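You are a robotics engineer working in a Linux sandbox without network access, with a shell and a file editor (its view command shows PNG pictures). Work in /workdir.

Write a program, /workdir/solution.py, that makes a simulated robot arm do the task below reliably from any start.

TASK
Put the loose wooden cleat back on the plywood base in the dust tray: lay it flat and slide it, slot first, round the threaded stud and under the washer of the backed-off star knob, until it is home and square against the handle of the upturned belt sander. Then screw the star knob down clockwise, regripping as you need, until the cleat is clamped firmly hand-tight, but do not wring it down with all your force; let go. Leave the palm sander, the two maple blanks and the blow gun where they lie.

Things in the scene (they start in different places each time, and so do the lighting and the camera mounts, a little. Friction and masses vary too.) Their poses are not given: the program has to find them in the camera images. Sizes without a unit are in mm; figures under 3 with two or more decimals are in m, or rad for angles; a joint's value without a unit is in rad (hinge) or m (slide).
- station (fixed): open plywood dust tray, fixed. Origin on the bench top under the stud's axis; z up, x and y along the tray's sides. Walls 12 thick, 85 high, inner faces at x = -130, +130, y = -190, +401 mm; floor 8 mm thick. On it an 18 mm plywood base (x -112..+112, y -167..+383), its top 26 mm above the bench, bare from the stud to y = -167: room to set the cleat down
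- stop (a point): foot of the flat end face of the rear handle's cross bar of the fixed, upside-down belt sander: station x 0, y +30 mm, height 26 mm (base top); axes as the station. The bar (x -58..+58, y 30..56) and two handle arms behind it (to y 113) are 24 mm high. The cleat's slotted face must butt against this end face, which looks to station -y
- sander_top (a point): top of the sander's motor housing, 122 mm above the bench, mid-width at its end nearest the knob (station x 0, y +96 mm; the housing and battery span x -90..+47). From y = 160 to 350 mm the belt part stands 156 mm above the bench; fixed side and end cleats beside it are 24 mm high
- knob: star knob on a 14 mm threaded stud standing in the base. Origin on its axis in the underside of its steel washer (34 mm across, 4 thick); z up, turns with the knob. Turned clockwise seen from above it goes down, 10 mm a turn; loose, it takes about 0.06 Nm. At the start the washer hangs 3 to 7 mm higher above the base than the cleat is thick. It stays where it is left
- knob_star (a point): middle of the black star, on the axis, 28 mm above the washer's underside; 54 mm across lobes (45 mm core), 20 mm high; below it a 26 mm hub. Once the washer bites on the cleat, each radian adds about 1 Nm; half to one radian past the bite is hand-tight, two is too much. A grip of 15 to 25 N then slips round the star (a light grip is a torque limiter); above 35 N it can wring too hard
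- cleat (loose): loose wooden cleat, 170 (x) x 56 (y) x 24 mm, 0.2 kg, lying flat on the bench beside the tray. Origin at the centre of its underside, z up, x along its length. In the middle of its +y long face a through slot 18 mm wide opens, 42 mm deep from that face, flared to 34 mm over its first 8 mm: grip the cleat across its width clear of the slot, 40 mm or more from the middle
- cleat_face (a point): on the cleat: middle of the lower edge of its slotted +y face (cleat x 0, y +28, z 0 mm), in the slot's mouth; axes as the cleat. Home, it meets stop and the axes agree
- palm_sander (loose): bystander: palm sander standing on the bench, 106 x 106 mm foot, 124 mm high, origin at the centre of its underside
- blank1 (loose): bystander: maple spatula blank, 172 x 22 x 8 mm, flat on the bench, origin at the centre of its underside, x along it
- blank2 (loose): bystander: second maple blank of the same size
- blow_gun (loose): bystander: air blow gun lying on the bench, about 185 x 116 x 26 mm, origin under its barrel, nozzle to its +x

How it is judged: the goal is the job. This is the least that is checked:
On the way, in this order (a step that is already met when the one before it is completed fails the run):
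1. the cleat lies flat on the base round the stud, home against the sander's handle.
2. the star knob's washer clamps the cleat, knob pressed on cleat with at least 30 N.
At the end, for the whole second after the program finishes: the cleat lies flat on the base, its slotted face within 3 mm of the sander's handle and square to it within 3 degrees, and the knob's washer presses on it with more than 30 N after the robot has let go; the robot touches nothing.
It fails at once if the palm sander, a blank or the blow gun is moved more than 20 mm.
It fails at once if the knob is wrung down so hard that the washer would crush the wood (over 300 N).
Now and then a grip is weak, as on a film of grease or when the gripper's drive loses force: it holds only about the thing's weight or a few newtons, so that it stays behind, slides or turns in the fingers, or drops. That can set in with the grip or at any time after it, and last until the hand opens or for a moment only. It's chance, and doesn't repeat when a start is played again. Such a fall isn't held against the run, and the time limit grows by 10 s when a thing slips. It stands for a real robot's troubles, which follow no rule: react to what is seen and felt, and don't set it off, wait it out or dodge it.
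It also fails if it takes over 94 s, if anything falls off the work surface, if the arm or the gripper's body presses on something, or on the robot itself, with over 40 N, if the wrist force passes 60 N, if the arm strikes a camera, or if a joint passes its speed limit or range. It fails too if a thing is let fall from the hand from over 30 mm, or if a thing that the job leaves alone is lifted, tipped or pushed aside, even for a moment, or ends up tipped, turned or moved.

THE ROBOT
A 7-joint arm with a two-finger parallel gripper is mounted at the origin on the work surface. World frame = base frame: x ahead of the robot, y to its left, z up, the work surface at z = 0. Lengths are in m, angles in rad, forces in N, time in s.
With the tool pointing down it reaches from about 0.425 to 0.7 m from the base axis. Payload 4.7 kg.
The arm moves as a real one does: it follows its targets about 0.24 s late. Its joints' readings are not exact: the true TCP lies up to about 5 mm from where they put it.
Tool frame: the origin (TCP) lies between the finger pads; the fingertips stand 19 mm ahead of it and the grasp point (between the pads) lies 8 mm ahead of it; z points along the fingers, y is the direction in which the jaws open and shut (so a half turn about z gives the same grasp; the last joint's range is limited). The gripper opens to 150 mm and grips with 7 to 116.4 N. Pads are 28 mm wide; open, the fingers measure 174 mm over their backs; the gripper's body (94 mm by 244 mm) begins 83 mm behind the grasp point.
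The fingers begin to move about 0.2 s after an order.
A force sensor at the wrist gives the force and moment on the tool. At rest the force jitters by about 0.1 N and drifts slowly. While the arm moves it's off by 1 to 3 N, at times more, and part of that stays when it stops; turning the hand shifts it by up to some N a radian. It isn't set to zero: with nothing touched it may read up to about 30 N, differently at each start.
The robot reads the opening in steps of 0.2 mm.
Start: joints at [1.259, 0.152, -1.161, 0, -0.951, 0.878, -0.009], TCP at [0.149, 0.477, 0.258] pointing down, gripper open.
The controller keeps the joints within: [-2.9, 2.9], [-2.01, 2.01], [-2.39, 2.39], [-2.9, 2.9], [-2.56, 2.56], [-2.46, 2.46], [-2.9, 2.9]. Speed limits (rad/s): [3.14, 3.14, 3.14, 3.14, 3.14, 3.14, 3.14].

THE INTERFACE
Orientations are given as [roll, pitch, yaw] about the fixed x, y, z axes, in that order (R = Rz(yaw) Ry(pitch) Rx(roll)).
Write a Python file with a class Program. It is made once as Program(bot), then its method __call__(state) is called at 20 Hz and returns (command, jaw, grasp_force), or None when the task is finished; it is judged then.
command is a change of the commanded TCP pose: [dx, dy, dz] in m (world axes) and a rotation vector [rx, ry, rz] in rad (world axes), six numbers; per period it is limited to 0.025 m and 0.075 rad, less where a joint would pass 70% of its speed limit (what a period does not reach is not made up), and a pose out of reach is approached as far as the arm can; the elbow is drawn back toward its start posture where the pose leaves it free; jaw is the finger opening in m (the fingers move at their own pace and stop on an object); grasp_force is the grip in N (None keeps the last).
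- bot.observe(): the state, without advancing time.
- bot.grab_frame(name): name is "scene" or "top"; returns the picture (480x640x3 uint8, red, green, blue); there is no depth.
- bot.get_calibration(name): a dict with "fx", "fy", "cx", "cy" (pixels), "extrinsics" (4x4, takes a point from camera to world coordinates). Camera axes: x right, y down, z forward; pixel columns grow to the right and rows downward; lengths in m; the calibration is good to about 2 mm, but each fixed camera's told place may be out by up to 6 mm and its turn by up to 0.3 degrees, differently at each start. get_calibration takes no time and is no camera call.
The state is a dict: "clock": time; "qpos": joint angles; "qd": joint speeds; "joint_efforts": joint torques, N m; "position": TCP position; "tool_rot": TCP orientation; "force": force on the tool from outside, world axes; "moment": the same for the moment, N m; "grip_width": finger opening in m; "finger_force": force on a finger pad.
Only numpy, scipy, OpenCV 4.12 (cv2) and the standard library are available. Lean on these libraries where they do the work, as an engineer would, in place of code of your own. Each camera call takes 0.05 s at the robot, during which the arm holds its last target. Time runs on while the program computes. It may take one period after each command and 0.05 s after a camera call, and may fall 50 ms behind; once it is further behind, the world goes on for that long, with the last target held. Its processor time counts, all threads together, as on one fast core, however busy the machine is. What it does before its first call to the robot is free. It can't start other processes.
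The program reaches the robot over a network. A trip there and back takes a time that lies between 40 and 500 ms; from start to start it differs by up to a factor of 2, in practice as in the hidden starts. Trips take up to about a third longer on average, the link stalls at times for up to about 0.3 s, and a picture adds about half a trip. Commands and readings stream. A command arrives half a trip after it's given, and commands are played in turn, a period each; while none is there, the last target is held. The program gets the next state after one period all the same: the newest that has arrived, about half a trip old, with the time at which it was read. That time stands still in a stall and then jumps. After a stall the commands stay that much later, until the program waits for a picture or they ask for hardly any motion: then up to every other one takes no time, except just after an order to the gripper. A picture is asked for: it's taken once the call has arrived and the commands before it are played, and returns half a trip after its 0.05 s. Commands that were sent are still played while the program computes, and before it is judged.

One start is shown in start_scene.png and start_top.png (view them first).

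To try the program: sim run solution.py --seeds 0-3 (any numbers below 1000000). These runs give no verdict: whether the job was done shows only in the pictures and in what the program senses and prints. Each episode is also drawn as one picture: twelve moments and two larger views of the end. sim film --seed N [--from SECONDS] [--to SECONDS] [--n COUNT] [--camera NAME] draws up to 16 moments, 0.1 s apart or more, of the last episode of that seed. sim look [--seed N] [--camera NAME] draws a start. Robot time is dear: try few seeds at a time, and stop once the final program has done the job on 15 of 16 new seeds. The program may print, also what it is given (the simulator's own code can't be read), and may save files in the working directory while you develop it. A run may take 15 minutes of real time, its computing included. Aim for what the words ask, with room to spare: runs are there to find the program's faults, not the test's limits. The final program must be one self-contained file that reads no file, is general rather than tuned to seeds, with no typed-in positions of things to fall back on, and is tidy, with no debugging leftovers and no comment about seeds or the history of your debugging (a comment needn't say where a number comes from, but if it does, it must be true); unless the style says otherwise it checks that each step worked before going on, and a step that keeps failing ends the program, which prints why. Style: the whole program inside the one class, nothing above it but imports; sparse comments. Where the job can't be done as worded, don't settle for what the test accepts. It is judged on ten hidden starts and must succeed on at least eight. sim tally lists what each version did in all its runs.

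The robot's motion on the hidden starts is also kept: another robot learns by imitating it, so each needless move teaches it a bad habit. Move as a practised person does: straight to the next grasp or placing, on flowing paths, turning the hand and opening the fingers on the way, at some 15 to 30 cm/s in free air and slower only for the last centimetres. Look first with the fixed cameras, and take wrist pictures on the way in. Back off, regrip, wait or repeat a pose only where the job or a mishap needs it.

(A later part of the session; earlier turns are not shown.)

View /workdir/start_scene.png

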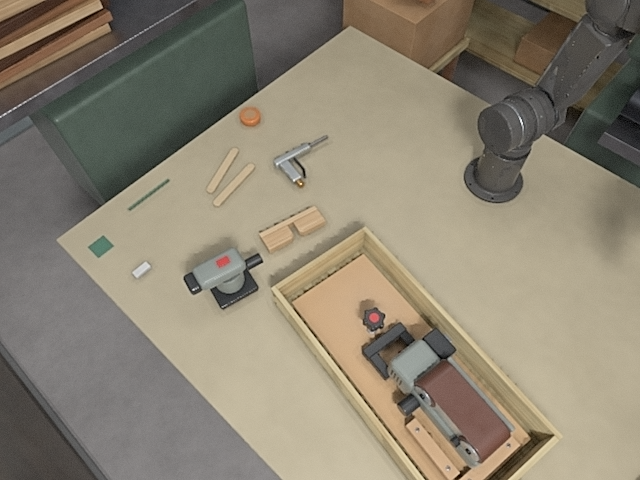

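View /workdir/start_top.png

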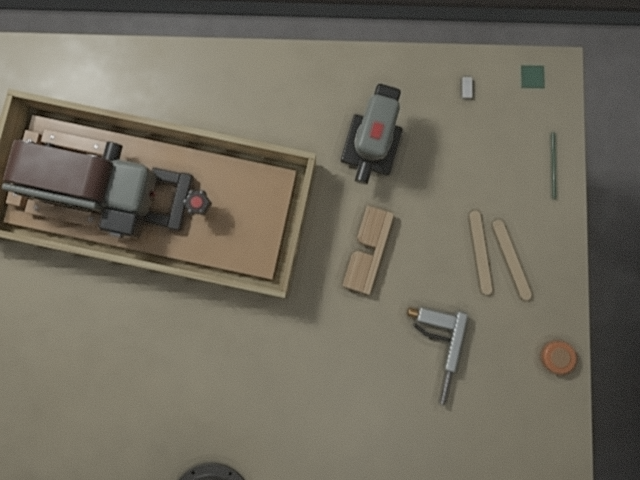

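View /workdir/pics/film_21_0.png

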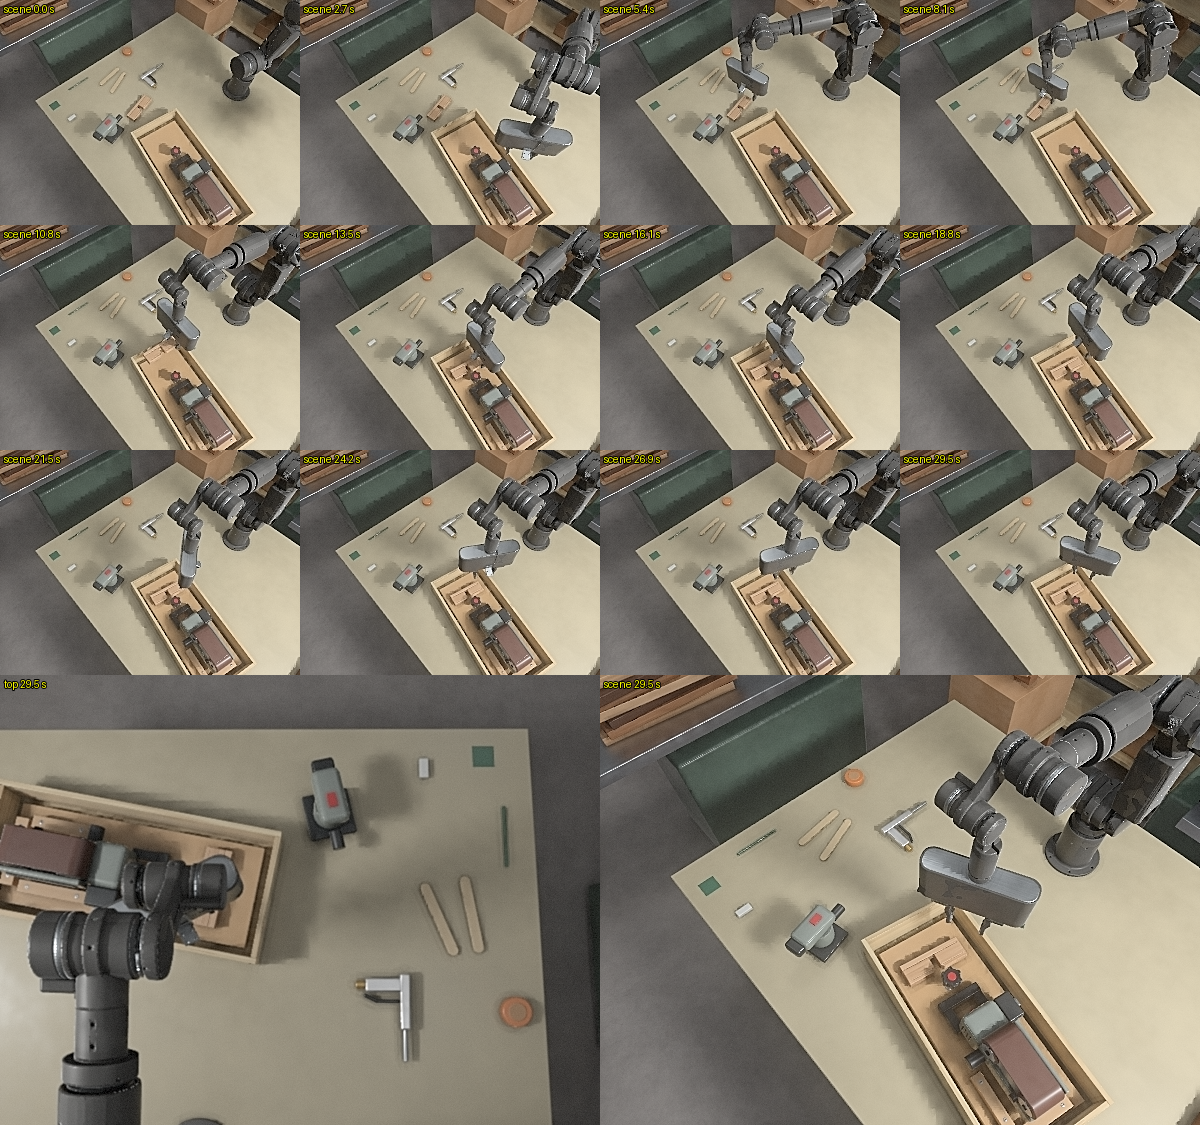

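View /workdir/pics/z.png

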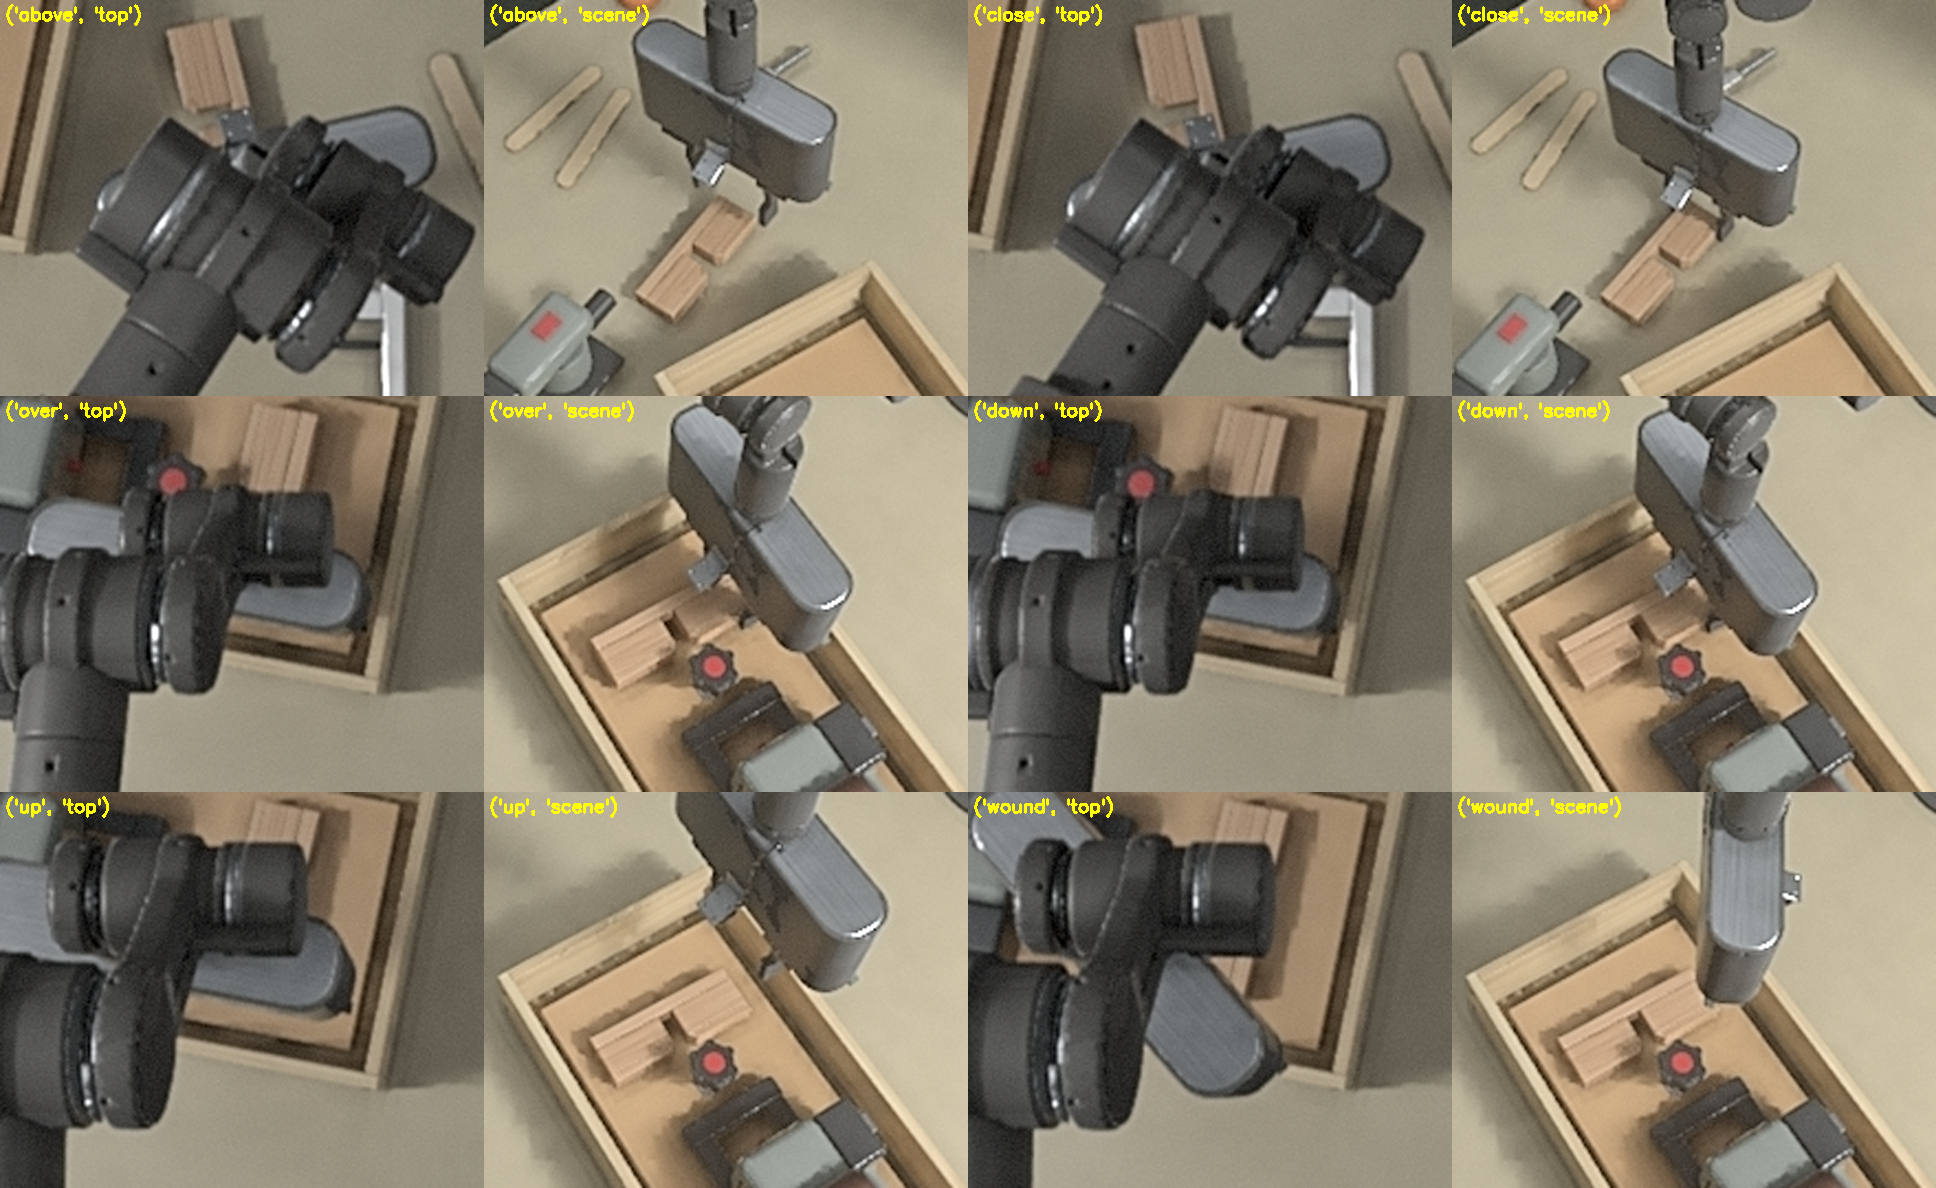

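```bash
cd /workdir; python3 - <<'E'
import pickle,numpy as np
np.set_printoptions(precision=3,suppress=True,linewidth=200)
L,P=pickle.load(open('data/exp0.pkl','rb'))
t=np.array([l['clock'] for l in L]);W=np.array([[*l['force'],*l['moment']] for l in L]);y=np.array([l['tool_rot'][2] for l in L])
A=np.stack([y*0+1,np.cos(y),np.sin(y)],1)
for m in ((t<7.5),(t<7.5)|(t>18)&(t<22.2),(t<7.5)|(t>18)):
    c=np.linalg.lstsq(A[m],W[m],rcond=None)[0];R=W-A@c;print(c,R[m].std(0),R[t>22].std(0),np.abs(R[t>22]).max(0))
c=np.linalg.lstsq(A[t<7.5],W[t<7.5],rcond=None)[0];R=W-A@c
for i in np.where((t>8.3)&(t<12))[0]:
    x=np.array([np.cos(y[i]),np.sin(y[i])]);j=np.array([x[1],-x[0]])
    print('%.2f'%t[i],L[i]['position'],'Fx %.1f Fz %.1f Mj %.2f Mx %.2f'%(R[i,:2]@x,R[i,2],R[i,3:5]@j,R[i,3:5]@x))
E
```

```text
[[  0.5     8.004 -24.848   0.348   0.147   0.043]
 [ -9.579  -2.127  -0.389  -0.212   0.5    -0.028]
 [ -3.283  -6.686  -0.212  -0.247  -0.009  -0.114]] [0.733 0.799 0.684 0.034 0.048 0.005] [4.705 2.284 0.58  0.045 0.275 0.008] [13.296  6.725  1.686  0.074  0.759  0.028]
[[  6.549  10.36  -24.176   0.329  -0.231   0.033]
 [ -4.24   -0.421   0.15   -0.248   0.18   -0.035]
 [  0.594  -4.517   0.351  -0.227  -0.262  -0.119]] [0.721 0.731 0.669 0.031 0.043 0.006] [0.525 0.563 0.535 0.027 0.019 0.007] [1.51  2.015 1.734 0.064 0.061 0.025]
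[[  6.456  10.542 -24.41    0.348  -0.218   0.036]
 [ -4.289  -0.285   0.019  -0.238   0.19   -0.034]
 [  0.519  -4.308   0.045  -0.201  -0.246  -0.116]] [0.667 0.673 0.614 0.026 0.035 0.006] [0.526 0.523 0.461 0.009 0.01  0.007] [1.453 1.609 1.29  0.022 0.038 0.024]
8.32 [ 0.451 -0.306  0.027] Fx -0.3 Fz -0.0 Mj -0.04 Mx 0.01
8.36 [ 0.451 -0.306  0.027] Fx -0.3 Fz -0.1 Mj -0.03 Mx 0.02
8.42 [ 0.451 -0.306  0.027] Fx -0.3 Fz -0.1 Mj -0.04 Mx 0.01
8.47 [ 0.451 -0.306  0.027] Fx -0.2 Fz -0.0 Mj -0.03 Mx 0.02
8.51 [ 0.451 -0.306  0.027] Fx -0.3 Fz -0.1 Mj -0.02 Mx 0.02
8.57 [ 0.451 -0.306  0.027] Fx -0.3 Fz -0.1 Mj -0.04 Mx 0.01
8.61 [ 0.451 -0.306  0.027] Fx -0.2 Fz -0.0 Mj -0.04 Mx 0.01
8.67 [ 0.451 -0.306  0.027] Fx 0.0 Fz -0.2 Mj 0.02 Mx -0.03
8.71 [ 0.451 -0.306  0.027] Fx 0.0 Fz -0.0 Mj 0.03 Mx -0.03
8.75 [ 0.451 -0.306  0.027] Fx 0.1 Fz -0.2 Mj 0.04 Mx -0.02
8.81 [ 0.451 -0.306  0.027] Fx 0.1 Fz -0.1 Mj 0.04 Mx -0.02
8.87 [ 0.451 -0.306  0.027] Fx 0.1 Fz -0.2 Mj 0.05 Mx -0.02
9.20 [ 0.451 -0.306  0.027] Fx 0.1 Fz -0.3 Mj 0.06 Mx -0.00
9.25 [ 0.451 -0.306  0.027] Fx 0.0 Fz 1.3 Mj 0.01 Mx 0.01
9.29 [ 0.451 -0.306  0.027] Fx -0.1 Fz 1.4 Mj 0.03 Mx -0.01
9.34 [ 0.451 -0.306  0.027] Fx -0.0 Fz 1.5 Mj 0.02 Mx -0.01
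9.39 [ 0.451 -0.306  0.027] Fx -0.1 Fz 1.2 Mj -0.02 Mx 0.04
9.44 [ 0.451 -0.306  0.027] Fx -1.3 Fz 0.9 Mj -0.25 Mx 0.24
9.45 [ 0.45  -0.306  0.027] Fx -1.6 Fz 0.1 Mj -0.26 Mx 0.22
9.55 [ 0.445 -0.302  0.031] Fx -0.1 Fz -5.7 Mj 0.18 Mx 0.04
9.59 [ 0.443 -0.3    0.037] Fx 0.4 Fz -1.1 Mj 0.37 Mx -0.25
9.63 [ 0.443 -0.3    0.043] Fx 0.7 Fz -1.9 Mj 0.32 Mx -0.14
9.69 [ 0.447 -0.302  0.054] Fx -0.2 Fz -2.8 Mj 0.15 Mx 0.12
9.74 [ 0.451 -0.302  0.063] Fx -0.9 Fz -4.4 Mj 0.00 Mx 0.30
9.79 [ 0.452 -0.299  0.074] Fx 0.1 Fz -1.8 Mj 0.08 Mx 0.18
9.84 [ 0.453 -0.295  0.085] Fx 0.9 Fz -1.1 Mj 0.25 Mx 0.12
9.90 [ 0.454 -0.288  0.098] Fx 1.2 Fz -2.5 Mj 0.15 Mx 0.05
9.95 [ 0.456 -0.281  0.109] Fx 0.6 Fz -2.2 Mj 0.14 Mx 0.09
10.00 [ 0.457 -0.273  0.118] Fx -0.2 Fz -2.0 Mj 0.16 Mx 0.09
10.04 [ 0.459 -0.265  0.126] Fx -0.4 Fz -1.9 Mj 0.15 Mx 0.06
10.09 [ 0.46  -0.255  0.134] Fx -1.0 Fz -1.2 Mj 0.14 Mx 0.06
10.14 [ 0.462 -0.244  0.141] Fx -0.9 Fz -2.8 Mj 0.13 Mx 0.03
10.19 [ 0.463 -0.233  0.148] Fx 0.3 Fz -0.9 Mj 0.11 Mx 0.03
10.24 [ 0.465 -0.221  0.153] Fx 1.7 Fz -1.1 Mj 0.11 Mx 0.02
10.30 [ 0.467 -0.206  0.159] Fx -0.5 Fz -0.8 Mj 0.09 Mx 0.00
10.35 [ 0.468 -0.193  0.164] Fx 1.1 Fz -2.6 Mj 0.29 Mx -0.08
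10.38 [ 0.47  -0.185  0.167] Fx 0.1 Fz -1.8 Mj 0.19 Mx -0.05
10.44 [ 0.474 -0.17   0.171] Fx -0.7 Fz -0.4 Mj 0.01 Mx 0.03
10.49 [ 0.476 -0.157  0.173] Fx -1.7 Fz -0.8 Mj 0.07 Mx -0.01
10.55 [ 0.477 -0.141  0.173] Fx -1.3 Fz -0.4 Mj 0.13 Mx -0.05
10.60 [ 0.479 -0.128  0.173] Fx -1.6 Fz -1.3 Mj 0.07 Mx -0.04
10.64 [ 0.48  -0.117  0.173] Fx -1.4 Fz -0.8 Mj 0.13 Mx -0.05
10.70 [ 0.482 -0.102  0.171] Fx -2.6 Fz 0.7 Mj 0.06 Mx -0.05
10.75 [ 0.483 -0.089  0.169] Fx -1.5 Fz 0.7 Mj 0.02 Mx -0.05
10.78 [ 0.484 -0.08   0.166] Fx 0.4 Fz -0.7 Mj 0.02 Mx -0.06
10.85 [ 0.485 -0.063  0.16 ] Fx 0.4 Fz -2.9 Mj 0.15 Mx -0.07
10.90 [ 0.487 -0.051  0.155] Fx -1.5 Fz -0.8 Mj 0.15 Mx -0.04
10.94 [ 0.489 -0.041  0.15 ] Fx -2.5 Fz -0.4 Mj -0.02 Mx -0.05
11.00 [ 0.491 -0.027  0.14 ] Fx -1.7 Fz -1.8 Mj 0.03 Mx -0.63
11.05 [ 0.491 -0.02   0.131] Fx -2.7 Fz -1.4 Mj 0.11 Mx -0.15
11.10 [ 0.492 -0.014  0.122] Fx -1.4 Fz -2.7 Mj 0.07 Mx -0.10
11.15 [ 0.492 -0.009  0.112] Fx 0.3 Fz -2.6 Mj 0.11 Mx -0.24
11.20 [ 0.493 -0.006  0.104] Fx 0.5 Fz -2.3 Mj 0.07 Mx -0.10
11.25 [ 0.494 -0.005  0.095] Fx -1.9 Fz -2.0 Mj -0.02 Mx -0.11
11.29 [ 0.494 -0.004  0.088] Fx -0.8 Fz -2.8 Mj 0.03 Mx -0.12
11.34 [ 0.493 -0.003  0.081] Fx -0.6 Fz -3.5 Mj 0.10 Mx -0.10
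11.39 [ 0.493 -0.003  0.075] Fx -0.8 Fz -3.3 Mj 0.08 Mx -0.09
11.45 [ 0.493 -0.003  0.071] Fx -1.3 Fz -3.5 Mj 0.05 Mx -0.03
11.50 [ 0.493 -0.003  0.069] Fx -1.3 Fz -3.6 Mj 0.04 Mx -0.06
11.54 [ 0.493 -0.003  0.067] Fx -1.4 Fz -2.8 Mj 0.05 Mx -0.08
11.60 [ 0.493 -0.003  0.066] Fx -1.0 Fz -2.0 Mj 0.05 Mx -0.05
11.65 [ 0.493 -0.003  0.065] Fx -1.3 Fz -1.5 Mj 0.05 Mx -0.07
11.70 [ 0.493 -0.003  0.065] Fx -1.2 Fz -1.8 Mj 0.04 Mx -0.04
11.73 [ 0.493 -0.003  0.064] Fx -1.7 Fz -1.8 Mj 0.04 Mx -0.06
11.79 [ 0.493 -0.003  0.064] Fx -1.3 Fz -1.9 Mj 0.04 Mx -0.05
11.84 [ 0.493 -0.004  0.064] Fx -1.2 Fz -1.8 Mj 0.04 Mx -0.06
11.90 [ 0.493 -0.004  0.063] Fx -1.6 Fz -1.9 Mj 0.03 Mx -0.03
11.93 [ 0.493 -0.004  0.063] Fx -1.6 Fz -1.8 Mj 0.05 Mx -0.07
```

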